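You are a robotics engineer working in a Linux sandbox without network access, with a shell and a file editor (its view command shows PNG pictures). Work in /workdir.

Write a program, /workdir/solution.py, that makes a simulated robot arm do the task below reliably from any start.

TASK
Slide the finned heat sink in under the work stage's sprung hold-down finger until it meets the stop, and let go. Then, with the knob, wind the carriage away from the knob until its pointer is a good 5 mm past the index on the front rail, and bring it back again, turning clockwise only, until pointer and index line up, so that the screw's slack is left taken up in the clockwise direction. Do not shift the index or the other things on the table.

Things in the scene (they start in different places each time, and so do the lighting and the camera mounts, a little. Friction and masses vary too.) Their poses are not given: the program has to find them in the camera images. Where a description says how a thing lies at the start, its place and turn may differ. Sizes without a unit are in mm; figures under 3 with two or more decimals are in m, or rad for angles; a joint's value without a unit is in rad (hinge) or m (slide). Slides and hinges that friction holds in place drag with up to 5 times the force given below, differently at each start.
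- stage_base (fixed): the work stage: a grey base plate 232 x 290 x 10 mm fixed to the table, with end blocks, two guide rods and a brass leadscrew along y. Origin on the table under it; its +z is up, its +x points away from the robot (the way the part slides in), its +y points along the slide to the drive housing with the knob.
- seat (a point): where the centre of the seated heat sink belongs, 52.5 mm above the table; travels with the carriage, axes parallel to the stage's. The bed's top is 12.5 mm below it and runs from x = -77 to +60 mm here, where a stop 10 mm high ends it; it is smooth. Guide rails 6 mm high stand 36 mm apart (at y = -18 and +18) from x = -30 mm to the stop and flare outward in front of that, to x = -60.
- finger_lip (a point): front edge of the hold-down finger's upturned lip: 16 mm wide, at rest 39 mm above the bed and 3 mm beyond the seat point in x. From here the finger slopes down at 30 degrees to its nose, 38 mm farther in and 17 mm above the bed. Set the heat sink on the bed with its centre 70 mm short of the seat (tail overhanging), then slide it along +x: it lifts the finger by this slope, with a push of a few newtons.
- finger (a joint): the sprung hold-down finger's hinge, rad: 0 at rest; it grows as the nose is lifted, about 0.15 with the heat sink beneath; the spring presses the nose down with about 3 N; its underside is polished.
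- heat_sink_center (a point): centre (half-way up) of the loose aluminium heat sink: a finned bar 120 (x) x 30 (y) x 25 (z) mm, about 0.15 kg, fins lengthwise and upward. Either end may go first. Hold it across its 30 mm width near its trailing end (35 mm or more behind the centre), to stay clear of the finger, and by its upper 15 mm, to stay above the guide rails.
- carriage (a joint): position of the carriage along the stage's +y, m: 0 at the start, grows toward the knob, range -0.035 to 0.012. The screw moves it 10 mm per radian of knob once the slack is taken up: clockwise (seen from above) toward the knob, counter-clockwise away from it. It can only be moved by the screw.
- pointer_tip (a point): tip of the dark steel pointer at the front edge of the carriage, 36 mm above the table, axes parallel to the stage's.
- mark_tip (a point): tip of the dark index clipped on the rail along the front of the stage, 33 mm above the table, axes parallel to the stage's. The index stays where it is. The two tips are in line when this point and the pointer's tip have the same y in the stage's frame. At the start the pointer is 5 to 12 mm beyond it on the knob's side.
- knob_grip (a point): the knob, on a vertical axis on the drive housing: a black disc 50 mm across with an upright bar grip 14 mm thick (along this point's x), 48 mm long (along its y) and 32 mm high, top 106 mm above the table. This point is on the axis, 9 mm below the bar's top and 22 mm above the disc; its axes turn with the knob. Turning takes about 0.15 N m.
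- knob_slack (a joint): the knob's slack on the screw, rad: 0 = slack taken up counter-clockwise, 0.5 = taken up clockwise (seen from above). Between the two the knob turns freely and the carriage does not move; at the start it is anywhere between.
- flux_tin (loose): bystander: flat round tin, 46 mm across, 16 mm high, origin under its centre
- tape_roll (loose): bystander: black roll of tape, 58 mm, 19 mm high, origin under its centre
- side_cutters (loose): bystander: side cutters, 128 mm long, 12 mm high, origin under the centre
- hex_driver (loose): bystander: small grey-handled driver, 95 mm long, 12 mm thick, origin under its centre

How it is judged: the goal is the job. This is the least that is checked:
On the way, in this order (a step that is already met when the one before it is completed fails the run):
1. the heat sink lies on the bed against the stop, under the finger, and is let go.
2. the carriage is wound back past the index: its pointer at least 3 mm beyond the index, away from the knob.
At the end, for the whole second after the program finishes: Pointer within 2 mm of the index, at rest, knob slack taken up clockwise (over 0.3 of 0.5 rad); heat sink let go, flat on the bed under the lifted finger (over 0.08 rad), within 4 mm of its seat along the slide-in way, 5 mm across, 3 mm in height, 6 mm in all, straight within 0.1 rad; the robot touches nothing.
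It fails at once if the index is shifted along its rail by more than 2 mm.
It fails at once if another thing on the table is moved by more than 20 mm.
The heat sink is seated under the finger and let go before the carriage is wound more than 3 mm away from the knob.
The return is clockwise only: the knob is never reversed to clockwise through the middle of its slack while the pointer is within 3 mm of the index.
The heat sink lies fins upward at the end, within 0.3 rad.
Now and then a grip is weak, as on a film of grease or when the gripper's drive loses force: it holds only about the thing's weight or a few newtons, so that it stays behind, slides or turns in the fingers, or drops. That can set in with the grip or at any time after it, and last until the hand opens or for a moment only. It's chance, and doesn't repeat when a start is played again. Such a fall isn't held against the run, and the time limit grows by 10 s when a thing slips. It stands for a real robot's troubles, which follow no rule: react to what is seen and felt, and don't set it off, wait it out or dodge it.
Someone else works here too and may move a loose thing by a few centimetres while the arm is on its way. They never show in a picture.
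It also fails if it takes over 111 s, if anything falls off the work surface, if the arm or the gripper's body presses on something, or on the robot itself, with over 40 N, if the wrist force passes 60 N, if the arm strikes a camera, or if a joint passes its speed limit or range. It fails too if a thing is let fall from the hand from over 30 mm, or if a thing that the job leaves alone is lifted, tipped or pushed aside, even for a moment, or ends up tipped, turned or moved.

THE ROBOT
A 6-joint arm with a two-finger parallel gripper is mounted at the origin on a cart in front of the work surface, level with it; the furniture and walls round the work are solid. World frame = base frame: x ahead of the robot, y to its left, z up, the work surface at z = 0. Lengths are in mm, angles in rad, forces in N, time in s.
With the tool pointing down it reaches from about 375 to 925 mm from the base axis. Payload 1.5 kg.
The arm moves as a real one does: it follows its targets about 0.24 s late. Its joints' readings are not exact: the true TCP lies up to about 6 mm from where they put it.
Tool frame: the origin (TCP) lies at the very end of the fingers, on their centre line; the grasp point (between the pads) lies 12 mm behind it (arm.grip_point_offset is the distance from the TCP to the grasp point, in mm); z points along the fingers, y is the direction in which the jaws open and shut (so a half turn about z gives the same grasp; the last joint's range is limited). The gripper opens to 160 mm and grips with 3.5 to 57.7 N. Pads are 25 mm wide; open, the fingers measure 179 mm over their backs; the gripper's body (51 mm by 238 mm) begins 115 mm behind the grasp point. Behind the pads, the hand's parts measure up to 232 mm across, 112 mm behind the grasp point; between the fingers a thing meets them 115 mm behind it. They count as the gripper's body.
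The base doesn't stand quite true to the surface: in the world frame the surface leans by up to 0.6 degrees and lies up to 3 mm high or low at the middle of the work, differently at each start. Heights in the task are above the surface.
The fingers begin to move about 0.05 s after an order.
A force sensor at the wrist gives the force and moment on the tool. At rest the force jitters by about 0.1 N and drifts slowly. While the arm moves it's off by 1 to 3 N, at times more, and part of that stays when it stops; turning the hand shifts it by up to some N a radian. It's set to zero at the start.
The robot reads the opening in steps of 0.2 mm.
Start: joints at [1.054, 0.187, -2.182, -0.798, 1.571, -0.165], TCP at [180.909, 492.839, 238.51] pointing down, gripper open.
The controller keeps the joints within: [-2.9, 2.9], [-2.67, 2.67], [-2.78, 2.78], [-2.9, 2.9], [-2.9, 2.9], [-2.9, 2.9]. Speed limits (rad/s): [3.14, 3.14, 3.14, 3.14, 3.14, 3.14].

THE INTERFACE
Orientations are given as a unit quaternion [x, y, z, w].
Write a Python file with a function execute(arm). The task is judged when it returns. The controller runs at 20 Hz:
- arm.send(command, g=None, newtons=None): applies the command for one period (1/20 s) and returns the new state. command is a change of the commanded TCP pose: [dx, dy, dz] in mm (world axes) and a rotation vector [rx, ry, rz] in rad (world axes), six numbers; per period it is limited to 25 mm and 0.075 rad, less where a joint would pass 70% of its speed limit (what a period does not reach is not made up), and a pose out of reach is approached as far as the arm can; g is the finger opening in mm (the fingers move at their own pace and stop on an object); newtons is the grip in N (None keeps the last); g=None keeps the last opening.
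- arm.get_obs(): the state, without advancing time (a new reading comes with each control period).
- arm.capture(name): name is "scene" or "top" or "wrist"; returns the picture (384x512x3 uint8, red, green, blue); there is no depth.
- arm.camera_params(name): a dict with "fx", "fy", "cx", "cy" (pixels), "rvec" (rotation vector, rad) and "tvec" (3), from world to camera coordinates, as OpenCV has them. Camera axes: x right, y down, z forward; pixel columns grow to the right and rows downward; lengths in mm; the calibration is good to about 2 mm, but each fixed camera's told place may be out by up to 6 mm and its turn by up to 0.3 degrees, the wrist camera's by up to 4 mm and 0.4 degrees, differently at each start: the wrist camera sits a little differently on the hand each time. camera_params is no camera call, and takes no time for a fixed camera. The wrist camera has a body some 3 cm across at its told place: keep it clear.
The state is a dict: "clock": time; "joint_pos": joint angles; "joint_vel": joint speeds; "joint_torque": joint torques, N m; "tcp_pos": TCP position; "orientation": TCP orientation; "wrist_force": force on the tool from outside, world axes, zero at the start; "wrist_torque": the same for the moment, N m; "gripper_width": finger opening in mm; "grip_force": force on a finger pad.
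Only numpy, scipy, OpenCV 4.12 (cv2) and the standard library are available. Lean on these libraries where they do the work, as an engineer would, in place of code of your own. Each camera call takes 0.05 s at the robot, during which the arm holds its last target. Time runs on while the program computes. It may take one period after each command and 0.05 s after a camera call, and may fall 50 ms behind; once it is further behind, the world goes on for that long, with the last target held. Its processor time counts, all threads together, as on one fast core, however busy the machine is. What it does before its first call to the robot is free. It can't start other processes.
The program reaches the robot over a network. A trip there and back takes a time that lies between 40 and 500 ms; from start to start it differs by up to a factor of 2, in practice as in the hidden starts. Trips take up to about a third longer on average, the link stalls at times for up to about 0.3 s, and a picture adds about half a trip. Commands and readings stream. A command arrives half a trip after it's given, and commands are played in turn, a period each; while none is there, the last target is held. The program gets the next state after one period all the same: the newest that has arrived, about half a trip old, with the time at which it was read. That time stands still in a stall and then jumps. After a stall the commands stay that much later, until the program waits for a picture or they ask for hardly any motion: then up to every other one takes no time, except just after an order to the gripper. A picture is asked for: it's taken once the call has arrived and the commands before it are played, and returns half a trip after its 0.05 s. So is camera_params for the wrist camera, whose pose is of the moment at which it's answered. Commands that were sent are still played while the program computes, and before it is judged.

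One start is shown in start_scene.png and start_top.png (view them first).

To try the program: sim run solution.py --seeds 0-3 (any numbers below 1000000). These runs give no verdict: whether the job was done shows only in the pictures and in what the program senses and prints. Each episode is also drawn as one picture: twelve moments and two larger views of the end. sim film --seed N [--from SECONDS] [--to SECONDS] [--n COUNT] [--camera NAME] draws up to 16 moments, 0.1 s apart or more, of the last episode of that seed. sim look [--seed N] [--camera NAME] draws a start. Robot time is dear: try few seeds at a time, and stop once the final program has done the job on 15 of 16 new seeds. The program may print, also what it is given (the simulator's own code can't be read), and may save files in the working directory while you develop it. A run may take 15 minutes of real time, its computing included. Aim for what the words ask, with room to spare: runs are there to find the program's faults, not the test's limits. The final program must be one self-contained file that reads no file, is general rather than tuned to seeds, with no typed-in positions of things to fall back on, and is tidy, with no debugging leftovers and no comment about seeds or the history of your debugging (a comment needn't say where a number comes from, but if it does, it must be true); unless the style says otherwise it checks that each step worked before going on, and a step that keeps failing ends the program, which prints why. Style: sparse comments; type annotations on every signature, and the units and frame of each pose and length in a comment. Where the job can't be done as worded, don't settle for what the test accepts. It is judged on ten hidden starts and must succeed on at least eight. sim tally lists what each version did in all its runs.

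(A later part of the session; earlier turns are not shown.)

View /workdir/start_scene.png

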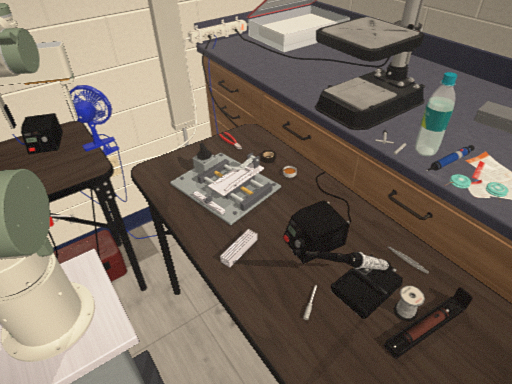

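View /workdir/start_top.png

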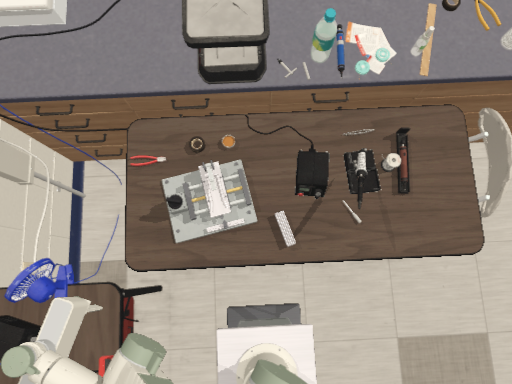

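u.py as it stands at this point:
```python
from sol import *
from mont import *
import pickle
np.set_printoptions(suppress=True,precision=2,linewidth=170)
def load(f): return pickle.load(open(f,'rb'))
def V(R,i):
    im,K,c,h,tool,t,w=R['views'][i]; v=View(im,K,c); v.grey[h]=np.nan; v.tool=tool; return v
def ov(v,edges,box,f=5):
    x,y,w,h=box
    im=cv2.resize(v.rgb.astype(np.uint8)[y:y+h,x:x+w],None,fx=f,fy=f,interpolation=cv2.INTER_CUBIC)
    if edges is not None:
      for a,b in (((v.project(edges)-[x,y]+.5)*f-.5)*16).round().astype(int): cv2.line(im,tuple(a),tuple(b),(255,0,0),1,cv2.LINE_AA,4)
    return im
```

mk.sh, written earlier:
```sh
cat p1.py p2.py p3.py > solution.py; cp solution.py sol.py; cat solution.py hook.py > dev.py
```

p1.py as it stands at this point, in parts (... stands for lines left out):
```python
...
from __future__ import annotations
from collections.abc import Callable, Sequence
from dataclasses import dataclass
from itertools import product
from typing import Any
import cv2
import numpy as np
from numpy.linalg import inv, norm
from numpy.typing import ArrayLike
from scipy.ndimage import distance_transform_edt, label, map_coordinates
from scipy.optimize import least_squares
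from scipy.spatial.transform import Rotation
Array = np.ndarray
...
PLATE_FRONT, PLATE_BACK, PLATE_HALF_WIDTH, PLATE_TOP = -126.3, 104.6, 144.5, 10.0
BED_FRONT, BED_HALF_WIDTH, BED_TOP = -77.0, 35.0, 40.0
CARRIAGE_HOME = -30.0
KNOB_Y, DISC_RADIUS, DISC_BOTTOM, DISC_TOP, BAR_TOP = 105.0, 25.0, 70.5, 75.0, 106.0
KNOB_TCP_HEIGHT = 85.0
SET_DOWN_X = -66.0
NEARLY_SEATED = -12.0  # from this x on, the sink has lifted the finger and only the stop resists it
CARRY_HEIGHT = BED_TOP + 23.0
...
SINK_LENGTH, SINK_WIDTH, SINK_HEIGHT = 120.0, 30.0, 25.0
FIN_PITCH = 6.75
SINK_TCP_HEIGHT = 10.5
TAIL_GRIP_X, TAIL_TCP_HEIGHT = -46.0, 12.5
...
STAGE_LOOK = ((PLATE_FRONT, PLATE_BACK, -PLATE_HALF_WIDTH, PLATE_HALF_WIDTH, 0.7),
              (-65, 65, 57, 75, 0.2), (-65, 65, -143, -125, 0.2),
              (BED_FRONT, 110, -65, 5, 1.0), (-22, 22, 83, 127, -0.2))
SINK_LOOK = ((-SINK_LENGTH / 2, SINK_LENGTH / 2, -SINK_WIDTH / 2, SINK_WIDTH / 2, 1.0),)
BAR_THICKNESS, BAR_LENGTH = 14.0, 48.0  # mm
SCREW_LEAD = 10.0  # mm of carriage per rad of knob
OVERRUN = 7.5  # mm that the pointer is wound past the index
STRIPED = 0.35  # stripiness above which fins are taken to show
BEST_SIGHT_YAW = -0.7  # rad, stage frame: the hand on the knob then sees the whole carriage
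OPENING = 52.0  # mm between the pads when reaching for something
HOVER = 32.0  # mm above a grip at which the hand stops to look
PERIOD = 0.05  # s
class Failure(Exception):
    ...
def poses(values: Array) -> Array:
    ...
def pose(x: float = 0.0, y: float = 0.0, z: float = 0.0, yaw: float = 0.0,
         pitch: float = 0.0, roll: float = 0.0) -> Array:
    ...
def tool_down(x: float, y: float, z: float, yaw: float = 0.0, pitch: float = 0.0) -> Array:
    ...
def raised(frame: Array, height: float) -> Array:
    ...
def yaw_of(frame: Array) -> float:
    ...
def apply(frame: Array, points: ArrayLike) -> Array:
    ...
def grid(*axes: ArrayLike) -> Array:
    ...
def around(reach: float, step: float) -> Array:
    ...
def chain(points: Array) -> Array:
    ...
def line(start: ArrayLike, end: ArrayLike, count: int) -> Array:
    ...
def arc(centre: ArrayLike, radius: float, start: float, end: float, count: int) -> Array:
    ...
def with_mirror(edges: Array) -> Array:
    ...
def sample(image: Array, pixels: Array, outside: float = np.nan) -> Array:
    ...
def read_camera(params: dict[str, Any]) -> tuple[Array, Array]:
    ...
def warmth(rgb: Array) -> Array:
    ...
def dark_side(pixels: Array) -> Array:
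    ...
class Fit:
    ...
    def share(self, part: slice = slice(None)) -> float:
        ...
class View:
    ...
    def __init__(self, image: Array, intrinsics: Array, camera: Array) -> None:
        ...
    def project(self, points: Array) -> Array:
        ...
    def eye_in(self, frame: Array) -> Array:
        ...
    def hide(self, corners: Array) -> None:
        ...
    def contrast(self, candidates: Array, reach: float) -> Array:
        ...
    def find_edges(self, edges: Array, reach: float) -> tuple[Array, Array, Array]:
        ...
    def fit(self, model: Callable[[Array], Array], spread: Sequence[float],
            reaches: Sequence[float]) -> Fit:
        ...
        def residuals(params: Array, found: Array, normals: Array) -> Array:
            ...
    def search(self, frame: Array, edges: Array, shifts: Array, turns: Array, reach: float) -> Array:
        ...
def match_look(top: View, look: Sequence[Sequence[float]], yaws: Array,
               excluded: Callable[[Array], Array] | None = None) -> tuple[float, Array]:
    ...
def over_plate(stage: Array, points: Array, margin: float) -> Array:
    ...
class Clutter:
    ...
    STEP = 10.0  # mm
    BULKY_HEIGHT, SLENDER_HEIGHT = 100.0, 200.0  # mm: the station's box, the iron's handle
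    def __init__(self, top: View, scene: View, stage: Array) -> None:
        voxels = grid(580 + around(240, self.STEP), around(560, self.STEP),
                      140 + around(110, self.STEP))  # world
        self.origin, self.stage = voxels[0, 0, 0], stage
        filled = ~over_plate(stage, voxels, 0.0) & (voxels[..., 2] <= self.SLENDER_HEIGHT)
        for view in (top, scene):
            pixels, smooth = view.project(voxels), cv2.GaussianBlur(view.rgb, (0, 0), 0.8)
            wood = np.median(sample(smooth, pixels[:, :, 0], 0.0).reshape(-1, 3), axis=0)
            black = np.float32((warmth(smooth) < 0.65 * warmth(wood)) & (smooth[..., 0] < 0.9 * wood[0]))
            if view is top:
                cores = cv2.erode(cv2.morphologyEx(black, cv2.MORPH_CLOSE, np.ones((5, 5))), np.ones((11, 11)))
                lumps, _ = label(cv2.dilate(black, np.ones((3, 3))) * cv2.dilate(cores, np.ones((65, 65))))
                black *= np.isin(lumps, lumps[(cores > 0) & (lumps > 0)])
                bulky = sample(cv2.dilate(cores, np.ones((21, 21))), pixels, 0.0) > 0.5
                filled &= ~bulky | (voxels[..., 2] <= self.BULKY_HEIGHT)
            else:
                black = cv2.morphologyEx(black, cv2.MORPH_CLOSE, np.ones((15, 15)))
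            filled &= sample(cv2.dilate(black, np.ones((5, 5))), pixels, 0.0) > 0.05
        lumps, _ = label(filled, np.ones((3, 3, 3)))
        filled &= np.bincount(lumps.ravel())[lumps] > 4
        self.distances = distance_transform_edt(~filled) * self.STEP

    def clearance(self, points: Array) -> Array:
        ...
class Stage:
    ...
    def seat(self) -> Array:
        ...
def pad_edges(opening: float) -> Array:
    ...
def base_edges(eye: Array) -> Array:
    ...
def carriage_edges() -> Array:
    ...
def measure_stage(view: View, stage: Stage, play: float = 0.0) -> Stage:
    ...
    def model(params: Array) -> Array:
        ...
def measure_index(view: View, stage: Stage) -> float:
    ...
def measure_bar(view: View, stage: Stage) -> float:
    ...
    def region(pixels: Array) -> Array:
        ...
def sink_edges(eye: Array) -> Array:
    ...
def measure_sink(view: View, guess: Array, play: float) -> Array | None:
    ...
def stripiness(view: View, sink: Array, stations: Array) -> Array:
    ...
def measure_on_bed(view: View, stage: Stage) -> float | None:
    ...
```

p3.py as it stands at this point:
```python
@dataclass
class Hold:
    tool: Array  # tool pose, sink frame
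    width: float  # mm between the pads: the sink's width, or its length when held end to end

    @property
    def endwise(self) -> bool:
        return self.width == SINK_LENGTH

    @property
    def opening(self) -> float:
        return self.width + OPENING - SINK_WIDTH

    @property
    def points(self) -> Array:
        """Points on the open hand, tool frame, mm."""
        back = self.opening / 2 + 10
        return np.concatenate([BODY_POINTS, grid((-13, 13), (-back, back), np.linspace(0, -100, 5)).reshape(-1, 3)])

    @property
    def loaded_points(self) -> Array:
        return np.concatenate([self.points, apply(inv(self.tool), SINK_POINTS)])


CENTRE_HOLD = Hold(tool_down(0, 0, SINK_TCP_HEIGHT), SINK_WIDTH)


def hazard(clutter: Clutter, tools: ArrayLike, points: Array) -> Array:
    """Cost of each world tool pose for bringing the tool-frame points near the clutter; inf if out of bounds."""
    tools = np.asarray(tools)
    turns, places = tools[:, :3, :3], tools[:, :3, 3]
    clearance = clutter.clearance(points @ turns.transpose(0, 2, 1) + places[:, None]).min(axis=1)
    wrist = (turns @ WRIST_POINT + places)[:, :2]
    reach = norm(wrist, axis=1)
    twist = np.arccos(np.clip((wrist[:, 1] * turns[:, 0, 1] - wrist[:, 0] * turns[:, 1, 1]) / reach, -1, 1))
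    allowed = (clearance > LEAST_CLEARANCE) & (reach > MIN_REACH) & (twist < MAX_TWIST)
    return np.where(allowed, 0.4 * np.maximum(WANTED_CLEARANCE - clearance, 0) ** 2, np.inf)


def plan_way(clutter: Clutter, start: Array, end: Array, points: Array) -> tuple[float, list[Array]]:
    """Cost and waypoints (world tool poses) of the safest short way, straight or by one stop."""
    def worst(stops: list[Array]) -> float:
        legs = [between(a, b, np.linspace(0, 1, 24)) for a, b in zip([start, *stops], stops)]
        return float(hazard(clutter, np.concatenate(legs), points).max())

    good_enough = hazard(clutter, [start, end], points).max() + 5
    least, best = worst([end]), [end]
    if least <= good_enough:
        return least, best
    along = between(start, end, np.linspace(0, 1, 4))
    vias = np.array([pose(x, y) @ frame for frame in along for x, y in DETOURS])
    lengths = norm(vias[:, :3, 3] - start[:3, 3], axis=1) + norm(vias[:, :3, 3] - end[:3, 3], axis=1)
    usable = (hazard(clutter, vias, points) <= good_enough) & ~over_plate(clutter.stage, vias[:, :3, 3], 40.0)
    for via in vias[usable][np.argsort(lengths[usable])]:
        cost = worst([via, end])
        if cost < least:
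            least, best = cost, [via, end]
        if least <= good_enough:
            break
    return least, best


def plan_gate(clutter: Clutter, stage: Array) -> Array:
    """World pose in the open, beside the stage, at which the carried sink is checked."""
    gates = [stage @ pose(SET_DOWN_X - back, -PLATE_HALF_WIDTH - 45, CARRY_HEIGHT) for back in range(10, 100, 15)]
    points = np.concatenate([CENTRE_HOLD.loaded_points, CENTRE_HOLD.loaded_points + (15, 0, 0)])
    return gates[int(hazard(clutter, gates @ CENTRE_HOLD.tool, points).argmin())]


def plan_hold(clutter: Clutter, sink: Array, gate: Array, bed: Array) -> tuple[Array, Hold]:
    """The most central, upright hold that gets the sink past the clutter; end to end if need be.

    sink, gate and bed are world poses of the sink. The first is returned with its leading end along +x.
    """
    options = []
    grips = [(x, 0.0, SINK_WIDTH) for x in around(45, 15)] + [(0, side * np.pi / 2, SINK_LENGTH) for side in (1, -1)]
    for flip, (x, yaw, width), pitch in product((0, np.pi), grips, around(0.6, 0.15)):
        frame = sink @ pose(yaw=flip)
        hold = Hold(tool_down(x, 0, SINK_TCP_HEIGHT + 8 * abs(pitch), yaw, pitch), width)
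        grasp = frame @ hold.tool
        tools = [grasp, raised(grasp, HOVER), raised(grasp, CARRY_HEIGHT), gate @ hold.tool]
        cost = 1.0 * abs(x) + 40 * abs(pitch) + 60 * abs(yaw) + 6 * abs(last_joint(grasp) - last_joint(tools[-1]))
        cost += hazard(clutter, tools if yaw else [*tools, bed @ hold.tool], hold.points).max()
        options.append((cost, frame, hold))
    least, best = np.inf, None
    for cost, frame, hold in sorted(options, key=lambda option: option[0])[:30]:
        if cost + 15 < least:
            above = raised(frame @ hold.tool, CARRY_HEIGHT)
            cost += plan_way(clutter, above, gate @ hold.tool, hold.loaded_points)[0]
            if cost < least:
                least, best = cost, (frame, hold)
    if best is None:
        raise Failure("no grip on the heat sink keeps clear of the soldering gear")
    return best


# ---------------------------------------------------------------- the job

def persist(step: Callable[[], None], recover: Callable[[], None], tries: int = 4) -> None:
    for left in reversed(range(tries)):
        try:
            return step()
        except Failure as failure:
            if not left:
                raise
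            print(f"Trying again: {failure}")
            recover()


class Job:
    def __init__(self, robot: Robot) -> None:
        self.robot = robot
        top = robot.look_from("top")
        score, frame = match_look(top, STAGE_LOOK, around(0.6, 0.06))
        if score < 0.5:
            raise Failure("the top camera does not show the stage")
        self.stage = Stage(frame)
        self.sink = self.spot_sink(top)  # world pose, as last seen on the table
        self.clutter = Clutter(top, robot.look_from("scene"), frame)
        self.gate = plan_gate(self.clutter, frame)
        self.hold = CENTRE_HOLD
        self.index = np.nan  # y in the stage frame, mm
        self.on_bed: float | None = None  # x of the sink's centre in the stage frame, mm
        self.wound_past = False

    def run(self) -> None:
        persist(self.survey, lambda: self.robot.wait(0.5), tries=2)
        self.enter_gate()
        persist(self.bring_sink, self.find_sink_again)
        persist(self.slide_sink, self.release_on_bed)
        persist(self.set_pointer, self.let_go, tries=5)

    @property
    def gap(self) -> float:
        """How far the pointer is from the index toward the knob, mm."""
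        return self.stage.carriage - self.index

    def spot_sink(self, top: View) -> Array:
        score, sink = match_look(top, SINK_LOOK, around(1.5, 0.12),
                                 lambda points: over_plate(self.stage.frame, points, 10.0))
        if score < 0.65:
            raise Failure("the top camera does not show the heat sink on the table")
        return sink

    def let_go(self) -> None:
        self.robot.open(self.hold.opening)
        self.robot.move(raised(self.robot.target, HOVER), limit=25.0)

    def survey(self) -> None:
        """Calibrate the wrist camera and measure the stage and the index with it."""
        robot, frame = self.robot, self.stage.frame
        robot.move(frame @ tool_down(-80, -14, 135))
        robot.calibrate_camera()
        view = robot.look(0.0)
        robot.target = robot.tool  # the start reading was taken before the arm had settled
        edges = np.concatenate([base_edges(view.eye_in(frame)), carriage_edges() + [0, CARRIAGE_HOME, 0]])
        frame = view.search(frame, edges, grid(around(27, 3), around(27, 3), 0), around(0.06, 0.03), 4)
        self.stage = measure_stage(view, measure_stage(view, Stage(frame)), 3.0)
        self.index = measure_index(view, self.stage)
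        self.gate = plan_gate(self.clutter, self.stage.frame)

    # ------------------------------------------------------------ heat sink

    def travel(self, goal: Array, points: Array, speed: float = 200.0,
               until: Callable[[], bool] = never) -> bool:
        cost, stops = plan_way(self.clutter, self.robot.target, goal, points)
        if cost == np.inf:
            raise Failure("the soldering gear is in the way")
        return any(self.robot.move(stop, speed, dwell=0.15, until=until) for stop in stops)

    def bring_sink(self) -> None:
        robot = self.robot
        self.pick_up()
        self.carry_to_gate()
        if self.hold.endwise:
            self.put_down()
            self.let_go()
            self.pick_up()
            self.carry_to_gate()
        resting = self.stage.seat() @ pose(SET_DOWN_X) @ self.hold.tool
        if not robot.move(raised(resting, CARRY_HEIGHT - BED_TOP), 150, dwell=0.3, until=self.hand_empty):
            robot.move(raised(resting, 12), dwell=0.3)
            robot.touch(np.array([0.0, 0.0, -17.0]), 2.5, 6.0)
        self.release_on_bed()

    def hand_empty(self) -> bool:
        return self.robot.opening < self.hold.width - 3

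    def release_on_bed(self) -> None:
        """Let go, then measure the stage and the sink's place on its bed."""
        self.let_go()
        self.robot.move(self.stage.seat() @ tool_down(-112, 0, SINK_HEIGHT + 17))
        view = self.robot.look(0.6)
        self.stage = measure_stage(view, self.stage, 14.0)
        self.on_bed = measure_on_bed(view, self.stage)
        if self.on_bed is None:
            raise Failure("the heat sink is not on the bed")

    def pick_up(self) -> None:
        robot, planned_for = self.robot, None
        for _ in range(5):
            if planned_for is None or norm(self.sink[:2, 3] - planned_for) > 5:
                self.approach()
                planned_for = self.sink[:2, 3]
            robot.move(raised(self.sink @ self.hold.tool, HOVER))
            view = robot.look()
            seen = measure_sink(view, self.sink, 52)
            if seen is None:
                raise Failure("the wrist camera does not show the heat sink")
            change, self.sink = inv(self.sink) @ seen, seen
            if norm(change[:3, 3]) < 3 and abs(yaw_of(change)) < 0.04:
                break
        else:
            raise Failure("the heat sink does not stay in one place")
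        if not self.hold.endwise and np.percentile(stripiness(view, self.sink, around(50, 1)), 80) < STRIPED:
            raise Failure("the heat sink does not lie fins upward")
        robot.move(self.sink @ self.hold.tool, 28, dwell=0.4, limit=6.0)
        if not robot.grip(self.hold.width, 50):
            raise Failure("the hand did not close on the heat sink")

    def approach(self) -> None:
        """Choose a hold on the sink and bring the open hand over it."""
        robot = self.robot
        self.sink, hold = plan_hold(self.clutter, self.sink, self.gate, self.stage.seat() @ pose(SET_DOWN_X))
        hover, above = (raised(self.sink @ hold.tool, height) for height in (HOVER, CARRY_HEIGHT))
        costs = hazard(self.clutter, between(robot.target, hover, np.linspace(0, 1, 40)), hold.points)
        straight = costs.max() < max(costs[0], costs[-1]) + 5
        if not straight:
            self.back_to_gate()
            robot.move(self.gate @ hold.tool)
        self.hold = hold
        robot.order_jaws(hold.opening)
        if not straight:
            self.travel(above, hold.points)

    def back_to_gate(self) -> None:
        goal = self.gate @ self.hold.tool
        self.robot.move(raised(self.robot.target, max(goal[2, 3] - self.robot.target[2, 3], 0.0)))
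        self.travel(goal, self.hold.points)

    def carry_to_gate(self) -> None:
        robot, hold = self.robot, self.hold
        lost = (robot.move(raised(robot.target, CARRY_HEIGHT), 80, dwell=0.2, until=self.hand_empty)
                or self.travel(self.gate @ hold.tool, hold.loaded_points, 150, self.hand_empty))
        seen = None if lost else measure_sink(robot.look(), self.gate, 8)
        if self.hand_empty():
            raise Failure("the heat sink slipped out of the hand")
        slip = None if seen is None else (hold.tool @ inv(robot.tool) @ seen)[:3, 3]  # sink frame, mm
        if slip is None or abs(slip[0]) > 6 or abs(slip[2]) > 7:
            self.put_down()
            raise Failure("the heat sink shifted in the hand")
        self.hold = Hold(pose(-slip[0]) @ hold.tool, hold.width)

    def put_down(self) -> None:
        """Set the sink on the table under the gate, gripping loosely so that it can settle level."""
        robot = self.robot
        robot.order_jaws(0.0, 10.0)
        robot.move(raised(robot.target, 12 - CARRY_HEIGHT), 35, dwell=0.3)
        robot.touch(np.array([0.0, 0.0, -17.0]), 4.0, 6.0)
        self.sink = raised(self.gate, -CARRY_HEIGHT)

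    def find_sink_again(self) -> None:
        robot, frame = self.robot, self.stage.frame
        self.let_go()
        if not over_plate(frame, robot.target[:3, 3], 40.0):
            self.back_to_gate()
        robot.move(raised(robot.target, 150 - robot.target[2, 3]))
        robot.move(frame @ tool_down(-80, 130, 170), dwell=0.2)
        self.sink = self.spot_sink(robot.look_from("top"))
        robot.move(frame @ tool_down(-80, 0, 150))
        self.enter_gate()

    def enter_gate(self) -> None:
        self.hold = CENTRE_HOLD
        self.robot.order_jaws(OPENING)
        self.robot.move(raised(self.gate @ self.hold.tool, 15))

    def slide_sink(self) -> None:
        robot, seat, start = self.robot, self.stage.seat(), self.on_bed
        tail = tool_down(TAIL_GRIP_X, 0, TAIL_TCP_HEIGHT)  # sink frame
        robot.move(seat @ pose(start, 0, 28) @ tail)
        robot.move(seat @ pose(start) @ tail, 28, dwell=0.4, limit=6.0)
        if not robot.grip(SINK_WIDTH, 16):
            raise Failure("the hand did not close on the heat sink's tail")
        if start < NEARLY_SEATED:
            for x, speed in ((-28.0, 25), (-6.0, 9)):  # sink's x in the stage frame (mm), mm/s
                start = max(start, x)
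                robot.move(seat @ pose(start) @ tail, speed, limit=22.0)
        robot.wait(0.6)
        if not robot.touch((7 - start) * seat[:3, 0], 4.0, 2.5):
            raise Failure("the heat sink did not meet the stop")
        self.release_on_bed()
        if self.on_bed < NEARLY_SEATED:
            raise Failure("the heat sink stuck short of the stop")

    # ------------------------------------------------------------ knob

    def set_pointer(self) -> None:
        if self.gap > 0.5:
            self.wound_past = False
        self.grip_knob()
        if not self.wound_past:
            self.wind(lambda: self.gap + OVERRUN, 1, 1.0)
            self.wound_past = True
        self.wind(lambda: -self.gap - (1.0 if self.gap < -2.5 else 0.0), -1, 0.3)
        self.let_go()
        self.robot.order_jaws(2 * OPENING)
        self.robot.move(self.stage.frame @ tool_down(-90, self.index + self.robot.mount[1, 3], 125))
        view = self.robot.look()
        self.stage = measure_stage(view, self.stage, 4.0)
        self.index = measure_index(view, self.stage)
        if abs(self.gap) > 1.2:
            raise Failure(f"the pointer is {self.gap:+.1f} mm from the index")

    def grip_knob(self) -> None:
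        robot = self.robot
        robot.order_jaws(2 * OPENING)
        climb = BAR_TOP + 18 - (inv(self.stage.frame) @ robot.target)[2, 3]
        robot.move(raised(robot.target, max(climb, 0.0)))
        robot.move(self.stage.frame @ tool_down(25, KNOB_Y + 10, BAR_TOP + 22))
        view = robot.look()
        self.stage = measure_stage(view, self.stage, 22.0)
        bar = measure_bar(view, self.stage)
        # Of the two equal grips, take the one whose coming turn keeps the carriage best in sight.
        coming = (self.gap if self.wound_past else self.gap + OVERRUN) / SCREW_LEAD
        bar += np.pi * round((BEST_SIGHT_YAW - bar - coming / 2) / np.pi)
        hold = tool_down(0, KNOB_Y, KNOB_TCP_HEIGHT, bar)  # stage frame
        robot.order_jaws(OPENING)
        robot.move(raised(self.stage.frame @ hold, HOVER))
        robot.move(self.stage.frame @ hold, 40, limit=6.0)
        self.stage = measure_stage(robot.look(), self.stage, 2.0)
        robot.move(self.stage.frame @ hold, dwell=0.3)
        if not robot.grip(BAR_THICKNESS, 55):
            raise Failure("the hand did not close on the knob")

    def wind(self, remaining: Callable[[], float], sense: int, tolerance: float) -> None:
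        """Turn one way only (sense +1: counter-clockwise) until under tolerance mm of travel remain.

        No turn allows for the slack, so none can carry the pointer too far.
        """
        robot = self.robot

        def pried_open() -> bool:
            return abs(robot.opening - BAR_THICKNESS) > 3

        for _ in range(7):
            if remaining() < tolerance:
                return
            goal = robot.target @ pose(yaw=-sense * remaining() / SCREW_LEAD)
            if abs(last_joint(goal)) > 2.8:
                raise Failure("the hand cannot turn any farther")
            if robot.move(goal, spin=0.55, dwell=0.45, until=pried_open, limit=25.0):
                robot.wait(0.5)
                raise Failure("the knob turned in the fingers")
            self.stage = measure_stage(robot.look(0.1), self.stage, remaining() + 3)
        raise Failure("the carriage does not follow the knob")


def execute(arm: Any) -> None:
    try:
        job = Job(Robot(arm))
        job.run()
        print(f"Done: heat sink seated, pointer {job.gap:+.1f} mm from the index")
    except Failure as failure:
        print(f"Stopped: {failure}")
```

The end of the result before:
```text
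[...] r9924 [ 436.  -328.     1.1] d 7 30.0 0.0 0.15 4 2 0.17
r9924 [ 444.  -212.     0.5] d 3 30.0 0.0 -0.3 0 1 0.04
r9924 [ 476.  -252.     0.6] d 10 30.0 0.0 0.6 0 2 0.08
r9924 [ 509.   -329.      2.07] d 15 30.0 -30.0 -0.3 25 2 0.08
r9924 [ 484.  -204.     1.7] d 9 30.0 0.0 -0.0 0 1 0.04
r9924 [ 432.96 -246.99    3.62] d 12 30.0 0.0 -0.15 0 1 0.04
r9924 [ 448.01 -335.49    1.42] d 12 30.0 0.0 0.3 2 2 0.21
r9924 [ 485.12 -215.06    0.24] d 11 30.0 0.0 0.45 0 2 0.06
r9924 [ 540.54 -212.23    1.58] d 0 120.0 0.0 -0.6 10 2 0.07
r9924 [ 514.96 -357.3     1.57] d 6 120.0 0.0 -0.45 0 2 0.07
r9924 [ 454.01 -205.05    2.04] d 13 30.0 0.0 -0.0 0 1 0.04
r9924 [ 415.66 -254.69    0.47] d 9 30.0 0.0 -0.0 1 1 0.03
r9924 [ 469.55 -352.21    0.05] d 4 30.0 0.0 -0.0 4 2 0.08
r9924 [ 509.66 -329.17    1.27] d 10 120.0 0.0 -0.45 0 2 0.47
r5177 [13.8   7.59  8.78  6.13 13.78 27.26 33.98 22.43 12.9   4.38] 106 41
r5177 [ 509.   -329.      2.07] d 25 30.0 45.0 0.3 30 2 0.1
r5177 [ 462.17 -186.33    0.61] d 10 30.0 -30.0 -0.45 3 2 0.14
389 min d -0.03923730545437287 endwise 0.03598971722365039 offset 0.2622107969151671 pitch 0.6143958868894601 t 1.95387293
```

```bash
cd /workdir; python3 -c "
from u import *
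ims=[]
for f in ('r9924','r1890','r5177','s20'):
  R=load('d/%s.pk'%f)
  for i in (0,1):
    v=V(R,i); c=v.project(np.array([498,-314,181.])).round().astype(int); box=(c[0]-25,c[1]-25,50,50)
    ims.append(np.clip(ov(v,line((498,-314,181),(621,-349,98),1),box,9)*1.6,0,255).astype(np.uint8))
    sm=cv2.GaussianBlur(v.rgb,(0,0),.8); wood=np.median(sample(sm,v.project(grid(580+around(240,10),around(560,10),30)[:,:,0]),0.).reshape(-1,3),axis=0)
    v.rgb[(warmth(sm)<.65*warmth(wood))&(sm[...,0]<.9*wood[0])]=(0,200,0); ims.append(ov(v,line((498,-314,181),(621,-349,98),1),box,9))
mont(ims,4)"
```

View /workdir/m.png

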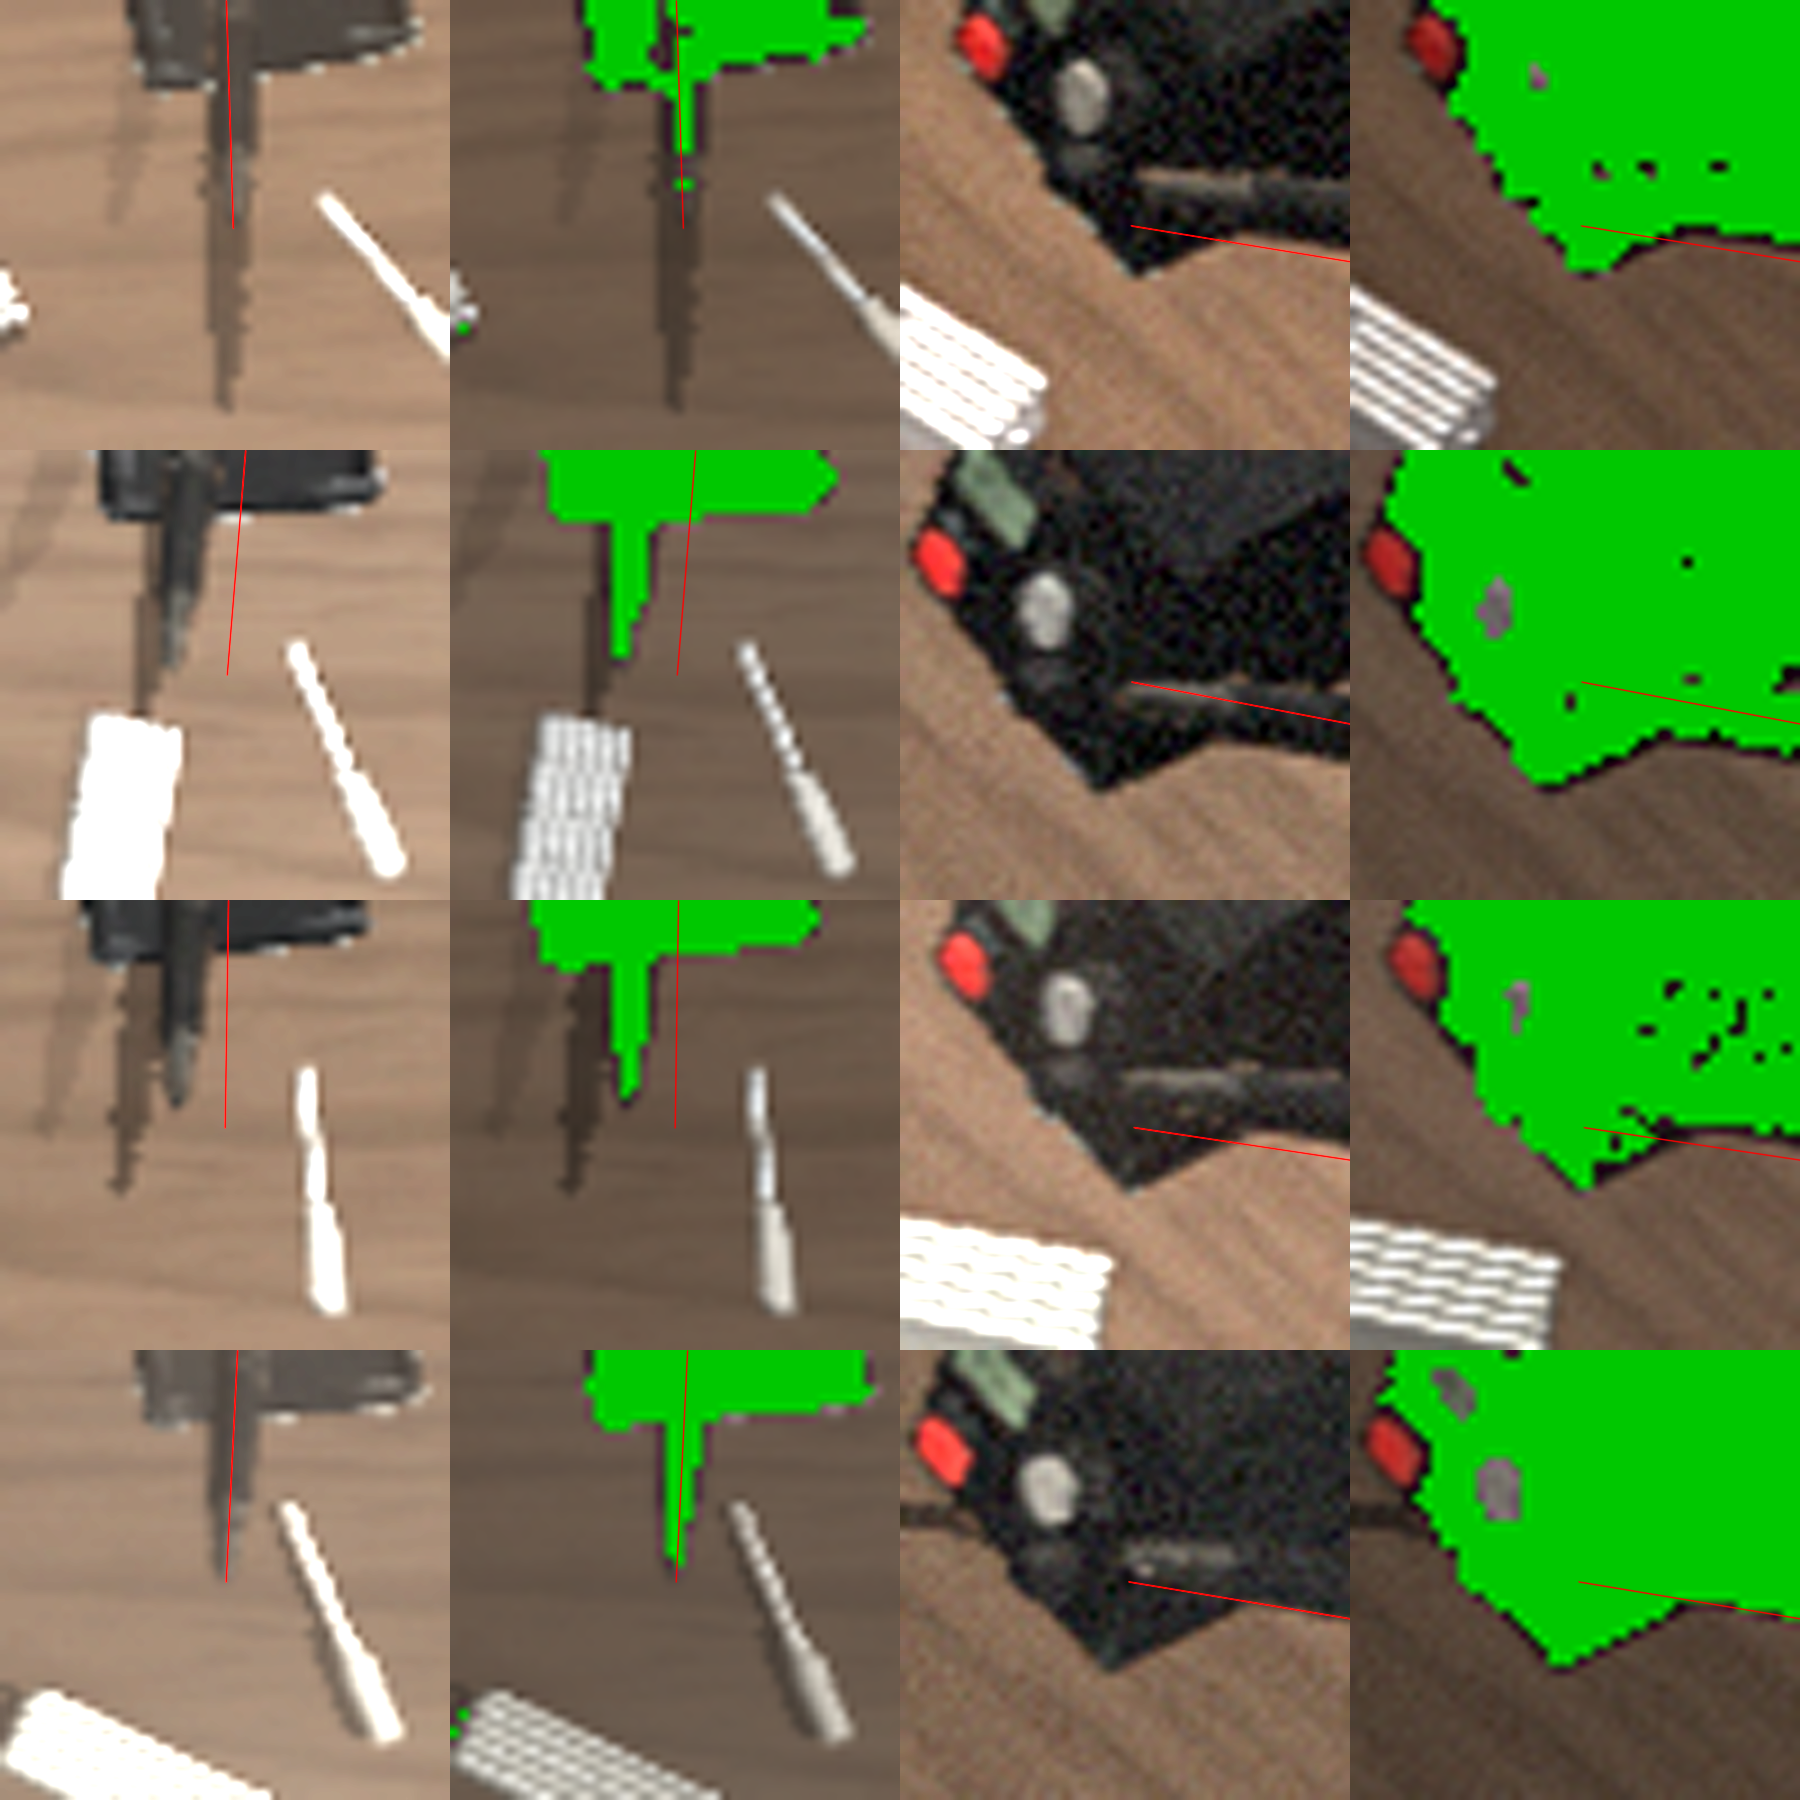

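```bash
cd /workdir; python3 - <<'E'
s=open('p1.py').read().replace("0.65 * warmth(wood)","0.78 * warmth(wood)"); open('p1.py','w').write(s)
s=open('p3.py').read()
a=s.index("class Job:"); b=s.index("    # ------------------------------------------------------------ heat sink")
s=s[:a]+'''def survey(robot: Robot, rough: Array) -> tuple[Stage, float]:
    """Calibrate the wrist camera, then measure the stage (from a rough world pose) and the index's y on it."""
    robot.move(rough @ tool_down(-80, -14, 135))
    robot.calibrate_camera()
    view = robot.look(0.0)
    robot.target = robot.tool  # the first reading was taken before the arm had settled
    edges = np.concatenate([base_edges(view.eye_in(rough)), carriage_edges() + [0, CARRIAGE_HOME, 0]])
    frame = view.search(rough, edges, grid(around(30, 3), around(30, 3), 0), around(0.06, 0.03), 4)
    stage = measure_stage(view, measure_stage(view, Stage(frame)), 3.0)
    return stage, measure_index(view, stage)


class Job:
    def __init__(self, robot: Robot) -> None:
        self.robot = robot
        top, scene = robot.look_from("top"), robot.look_from("scene")
        score, rough = match_look(top, STAGE_LOOK, around(0.6, 0.06))
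        if score < 0.5:
            raise Failure("the top camera does not show the stage")
        self.stage, self.index = survey(robot, rough)  # index: y in the stage frame, mm
        self.top_correction = pose(*self.stage.frame[:2, 3] - rough[:2, 3])  # world, mm
        top.camera = self.top_correction @ top.camera
        self.sink = self.spot_sink(top)  # world pose, as last seen on the table
        self.clutter = Clutter(top, scene, self.stage.frame)
        self.gate = plan_gate(self.clutter, self.stage.frame)  # world pose of the sink
        self.hold = CENTRE_HOLD
        self.on_bed = np.nan  # x of the sink's centre in the stage frame, mm
        self.wound_past = False

    def run(self) -> None:
        self.enter_gate()
        persist(self.bring_sink, self.find_sink_again)
        persist(self.slide_sink, self.release_on_bed)
        persist(self.set_pointer, self.let_go)

    @property
    def gap(self) -> float:
        """How far the pointer is from the index toward the knob, mm."""
        return self.stage.carriage - self.index

    def spot_sink(self, top: View) -> Array:
        score, sink = match_look(top, SINK_LOOK, around(1.5, 0.12),
                                 lambda points: over_plate(self.stage.frame, points, 10.0))
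        if score < 0.65:
            raise Failure("the top camera does not show the heat sink on the table")
        return sink

    def let_go(self) -> None:
        self.robot.open(self.hold.opening)
        self.robot.move(raised(self.robot.target, HOVER), limit=25.0)

'''+s[b:]
s=s.replace('''        self.sink = self.spot_sink(robot.look_from("top"))
''','''        top = robot.look_from("top")
        top.camera = self.top_correction @ top.camera
        self.sink = self.spot_sink(top)
''')
s=s.replace('''        self.on_bed = measure_on_bed(view, self.stage)
        if self.on_bed is None:
            raise Failure("the heat sink is not on the bed")
''','''        centre = measure_on_bed(view, self.stage)
        if centre is None:
            raise Failure("the heat sink is not on the bed")
        self.on_bed = centre
''')
open('p3.py','w').write(s)
s=open('hook.py').read()
s+='''_pg=plan_gate
def plan_gate(c,st):
    g=_pg(c,st); mark('gate',float((inv(st)@g)[0,3]),'iron',c.clearance(np.linspace((498,-314,181),(560,-332,139),4)).round(),int((c.distances[:,:,8:]==0).sum())); return g
'''
open('hook.py','w').write(s)
E
cat > inject.py <<'E'
# development only: make the hand fail at chosen moments
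_seen={}
def _once(tag,after,g,n,moment=0):
    if _seen.get(tag): return
    _seen[tag]=1; send=_A.send; k=[0]
    def s(c,**kw):
        k[0]+=1
        if k[0]==after: kw=dict(g=g,newtons=n); mark('INJECT',tag)
        if moment and k[0]==after+moment: kw=dict(g=0,newtons=50)
        return send(c,**kw)
    _A.send=s
_c=Job.carry_to_gate
def _cg(s): _once('drop',DROP,36,50,6); return _c(s)
Job.carry_to_gate=_cg
_w=Job.wind
def _wd(s,r,sense,t):
    if sense==SENSE: _once('knob',KN,0,3.5)
    return _w(s,r,sense,t)
Job.wind=_wd
E
sh mk.sh && (echo; echo "DROP,SENSE,KN=38,1,25") | cat dev.py - inject.py > inj1.py; (echo; echo "DROP,SENSE,KN=30,-1,50") | cat dev.py - inject.py > inj2.py; sed 's/60 \* abs(yaw)/(-60 if not _R.get("e") else 60) * abs(yaw)/; s/^    return best$/    _R["e"] = _R.get("e") or "touch" in [m[1] for m in _R["marks"]]\n    return best/' dev.py > /dev/null; sed 's/60 \* abs(yaw)/(60 if "touch" in [m[1] for m in _R["marks"]] else -60) * abs(yaw)/' dev.py > inj3.py
(sim run inj1.py --seeds 103; sim run inj2.py --seeds 108; sim run inj3.py --seeds 109) > out.txt; grep -v "drawn\|printed" out.txt | cut -c1-200
```

```text
undefined set() unused {'ArrayLike', 'Callable', 'Array', 'Any', 'execute', 'annotations', 'Sequence'}
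seed 103: ran (48.21 s, 1.77 s of it while the program computed)
  peaks (forces smoothed over 0.04 s; joint_speed as a share of its limit): {'wrist_N': 2.3, 'joint_speed': 0.6}; upsets: ['heat_sink was moved 18 mm at 7.2 s']
    5.6 #3 measure_stage [ 0.88  1.32 -3.33] -30.0 | F [-0.1  0.  -0. ] w 160.0
    5.6 #3 measure_stage [-0.03  0.11 -0.12] -30.19 | F [-0.1  0.  -0. ] w 160.0
    5.6 #3 measure_index -37.5 | F [-0.1  0.  -0. ] w 160.0
    5.6 #3 gate -136.0 iron [ 2.  0.  3. 21.] 229 | F [-0.1  0.  -0. ] w 160.0
    7.0 #3 plan_hold 30.0 0.0 -0.3 -0.24 30.61 | F [ 0.6 -0.1  0.6] w 52.8
    11.1 #4 measure_sink [ 441.76 -339.85   -1.59] [  1.59 -15.93  -1.59] 0.4 | F [-0.1 -0.1  0.1] w 52.0
    11.1 #4 plan_hold 30.0 0.0 -0.15 -0.22 38.87 | F [-0.1 -0.1  0.1] w 52.0
    12.7 #5 measure_sink [ 441.84 -339.6    -1.28] [0.02 0.27 0.31] 0.78 | F [-0.2 -0.1 -0.1] w 52.0
    16.8 #5 INJECT drop | F [-0.2 -0.7 -1.2] w 29.8
    Trying again: the heat sink slipped out of the hand
    24.4 #6 plan_hold 30.0 0.0 -0.45 -0.24 44.2 | F [ 0.4  0.1 -0.6] w 52.0
    27.7 #7 measure_sink None | F [-0.5 -0.1 -0.1] w 52.0
    Trying again: the wrist camera does not show the heat sink
    33.9 #8 plan_hold 30.0 0.0 -0.45 -0.24 44.2 | F [-0.1  0.   0.7] w 52.0
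    37.2 #9 measure_sink None | F [-0.1 -0.   0.1] w 52.0
    Trying again: the wrist camera does not show the heat sink
    43.3 #10 plan_hold 30.0 0.0 -0.45 -0.24 44.2 | F [ 0.3  0.7 -0.6] w 52.0
    46.7 #11 measure_sink None | F [-0.1 -0.  -0.3] w 52.0
    Stopped: the wrist camera does not show the heat sink
    d/r1890.pk
    weak []
1 run
seed 108: ran (56.82 s, 2.61 s of it while the program computed)
  peaks (forces smoothed over 0.04 s; joint_speed as a share of its limit): {'wrist_N': 3.88, 'joint_speed': 0.6}; upsets: ['heat_sink was moved 27 mm at 6.2 s']
    4.3 #3 measure_stage [1.85 0.9  1.25] -30.0 | F [0.2 0.  0.1] w 160.0
    4.3 #3 measure_stage [-0.02  0.11 -0.11] -30.17 | F [0.2 0.  0.1] w 160.0
    4.3 #3 measure_index -39.22 | F [0.2 0.  0.1] w 160.0
    4.3 #3 gate -76.0 iron [ 0.  0.  9. 32.] 222 | F [0.2 0.  0.1] w 160.0
    5.7 #3 plan_hold 30.0 0.0 0.45 -1.94 39.86 | F [-0.3 -0.7 -0. ] w 52.3
    11.5 #4 measure_sink [ 407.53 -319.87    1.06] [28.21 -6.7   1.06] 0.72 | F [ 0.1 -0.4 -0.1] w 52.0
    11.5 #4 plan_hold 30.0 0.0 0.3 -1.91 44.3 | F [ 0.1 -0.4 -0.1] w 52.0
    13.1 #5 measure_sink [ 406.83 -320.01    1.39] [ 0.37 -0.61  0.32] 0.79 | F [ 0.  -0.2 -0.2] w 52.0
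    16.9 #5 INJECT drop | F [ 0.7 -1.  -1.4] w 29.8
    Trying again: the heat sink slipped out of the hand
    25.5 #6 plan_hold 30.0 0.0 -0.0 1.44 33.5 | F [-0.6 -0.5 -0. ] w 52.0
    30.2 #7 measure_sink None | F [-0.1  0.   0. ] w 52.0
    Trying again: the wrist camera does not show the heat sink
    38.0 #8 plan_hold 30.0 0.0 -0.0 1.44 34.11 | F [0.4 0.2 0.4] w 52.0
    42.6 #9 measure_sink None | F [ 0.  -0.1  0. ] w 52.0
    Trying again: the wrist camera does not show the heat sink
    50.6 #10 plan_hold 30.0 0.0 -0.0 1.44 34.11 | F [ 0.8 -0.8 -0.1] w 52.0
    55.3 #11 measure_sink None | F [ 0.1 -0.2 -0.2] w 52.0
    Stopped: the wrist camera does not show the heat sink
    d/r682.pk
    weak []
1 run
seed 109: ran (73.92 s, 0.93 s of it while the program computed)
  peaks (forces smoothed over 0.04 s; joint_speed as a share of its limit): {'wrist_N': 24.27, 'joint_speed': 0.47}
    4.8 #3 measure_stage [-0.02  0.6   1.14] -30.0 | F [0.  0.1 0.1] w 160.0
    4.8 #3 measure_stage [0.01 0.03 0.02] -30.06 | F [0.  0.1 0.1] w 160.0
    4.8 #3 measure_index -38.36 | F [0.  0.1 0.1] w 160.0
    4.8 #3 gate -91.0 iron [ 2.  0.  8. 26.] 116 | F [0.  0.1 0.1] w 160.0
    6.1 #3 plan_hold 120.0 0.0 -0.0 -1.7 84.11 | F [-0.2  0.6  0. ] w 52.3
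    12.3 #4 measure_sink [ 386.17 -307.2     5.74] [-0.55 -1.92  5.74] 0.93 | F [-0.  -0.2  0.2] w 142.1
    13.5 #5 measure_sink [ 386.17 -306.98    5.97] [-0.22 -0.01  0.23] 0.94 | F [-0.  -0.2  0. ] w 142.1
    20.0 #6 measure_sink [ 464.42 -106.65   66.62] [-5.   -0.45  1.02] 0.89 | F [ 0.1  0.2 -1.2] w 119.8
    24.0 #6 touch True 9.38 | F [-0.8  0.8  4.2] w 120.0
    24.8 #6 plan_hold 30.0 0.0 -0.0 -0.08 72.79 | F [ 0.3 -0.1 -0.6] w 142.1
    27.5 #7 measure_sink [ 470.11 -107.04    3.81] [ 0.7  -0.39  1.17] 0.78 | F [0.2 0.2 0. ] w 52.0
    31.9 #8 measure_sink [ 469.34 -106.68   65.74] [-0.1  -0.08  0.11] 0.76 | F [ 0.  -0.  -1.2] w 29.8
    36.1 #8 touch True 10.17 | F [-0.3  0.1  2. ] w 29.8
    38.4 #9 measure_stage [-0.24  0.41 -0.06] -29.83 | F [0.3 0.2 0.2] w 52.0
    38.4 #9 measure_on_bed -64.0  | F [0.3 0.2 0.2] w 52.0
    48.5 #9 touch True 6.21 | F [-9.3  0.6 15. ] w 30.0
    50.9 #10 measure_stage [-0.13  0.06 -0.02] -29.82 | F [0.  0.2 0.1] w 52.0
    50.9 #10 measure_on_bed 0.0  | F [0.  0.2 0.1] w 52.0
    53.2 #11 measure_stage [ 2.7  -1.19  1.13] -30.27 | F [-0.1  0.3  0.3] w 104.1
    53.2 #11 measure_bar -2.04 | F [-0.1  0.3  0.3] w 104.1
    57.3 #12 measure_stage [-0.82  0.02 -0.99] -30.29 | F [0.3 0.  0.3] w 52.0
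    62.3 #13 measure_stage [-0.2  -0.09  0.49] -41.11 | F [-2.8  0.8  3.9] w 13.8
    64.1 #14 measure_stage [ 0.15 -0.13  0.28] -45.92 | F [-3.2  0.6  4.1] w 13.8
    66.2 #15 measure_stage [-0.29  0.08 -0.26] -44.39 | F [-3.7  0.   4.4] w 13.8
    68.0 #16 measure_stage [-0.04  0.05 -0.08] -39.44 | F [-3.4 -0.2  4.5] w 13.8
    69.2 #17 measure_stage [ 0.18 -0.01 -0.03] -38.35 | F [-3.9 -0.7  4.6] w 13.8
    72.5 #18 measure_stage [-2.05  0.88 -0.89] -38.15 | F [0.1 0.1 0.2] w 104.1
    72.5 #18 measure_index -38.39 | F [0.1 0.1 0.2] w 104.1
    Done: heat sink seated, pointer +0.2 mm from the index
    d/r6738.pk
    weak [(20.2, 10.0)]
1 run
```

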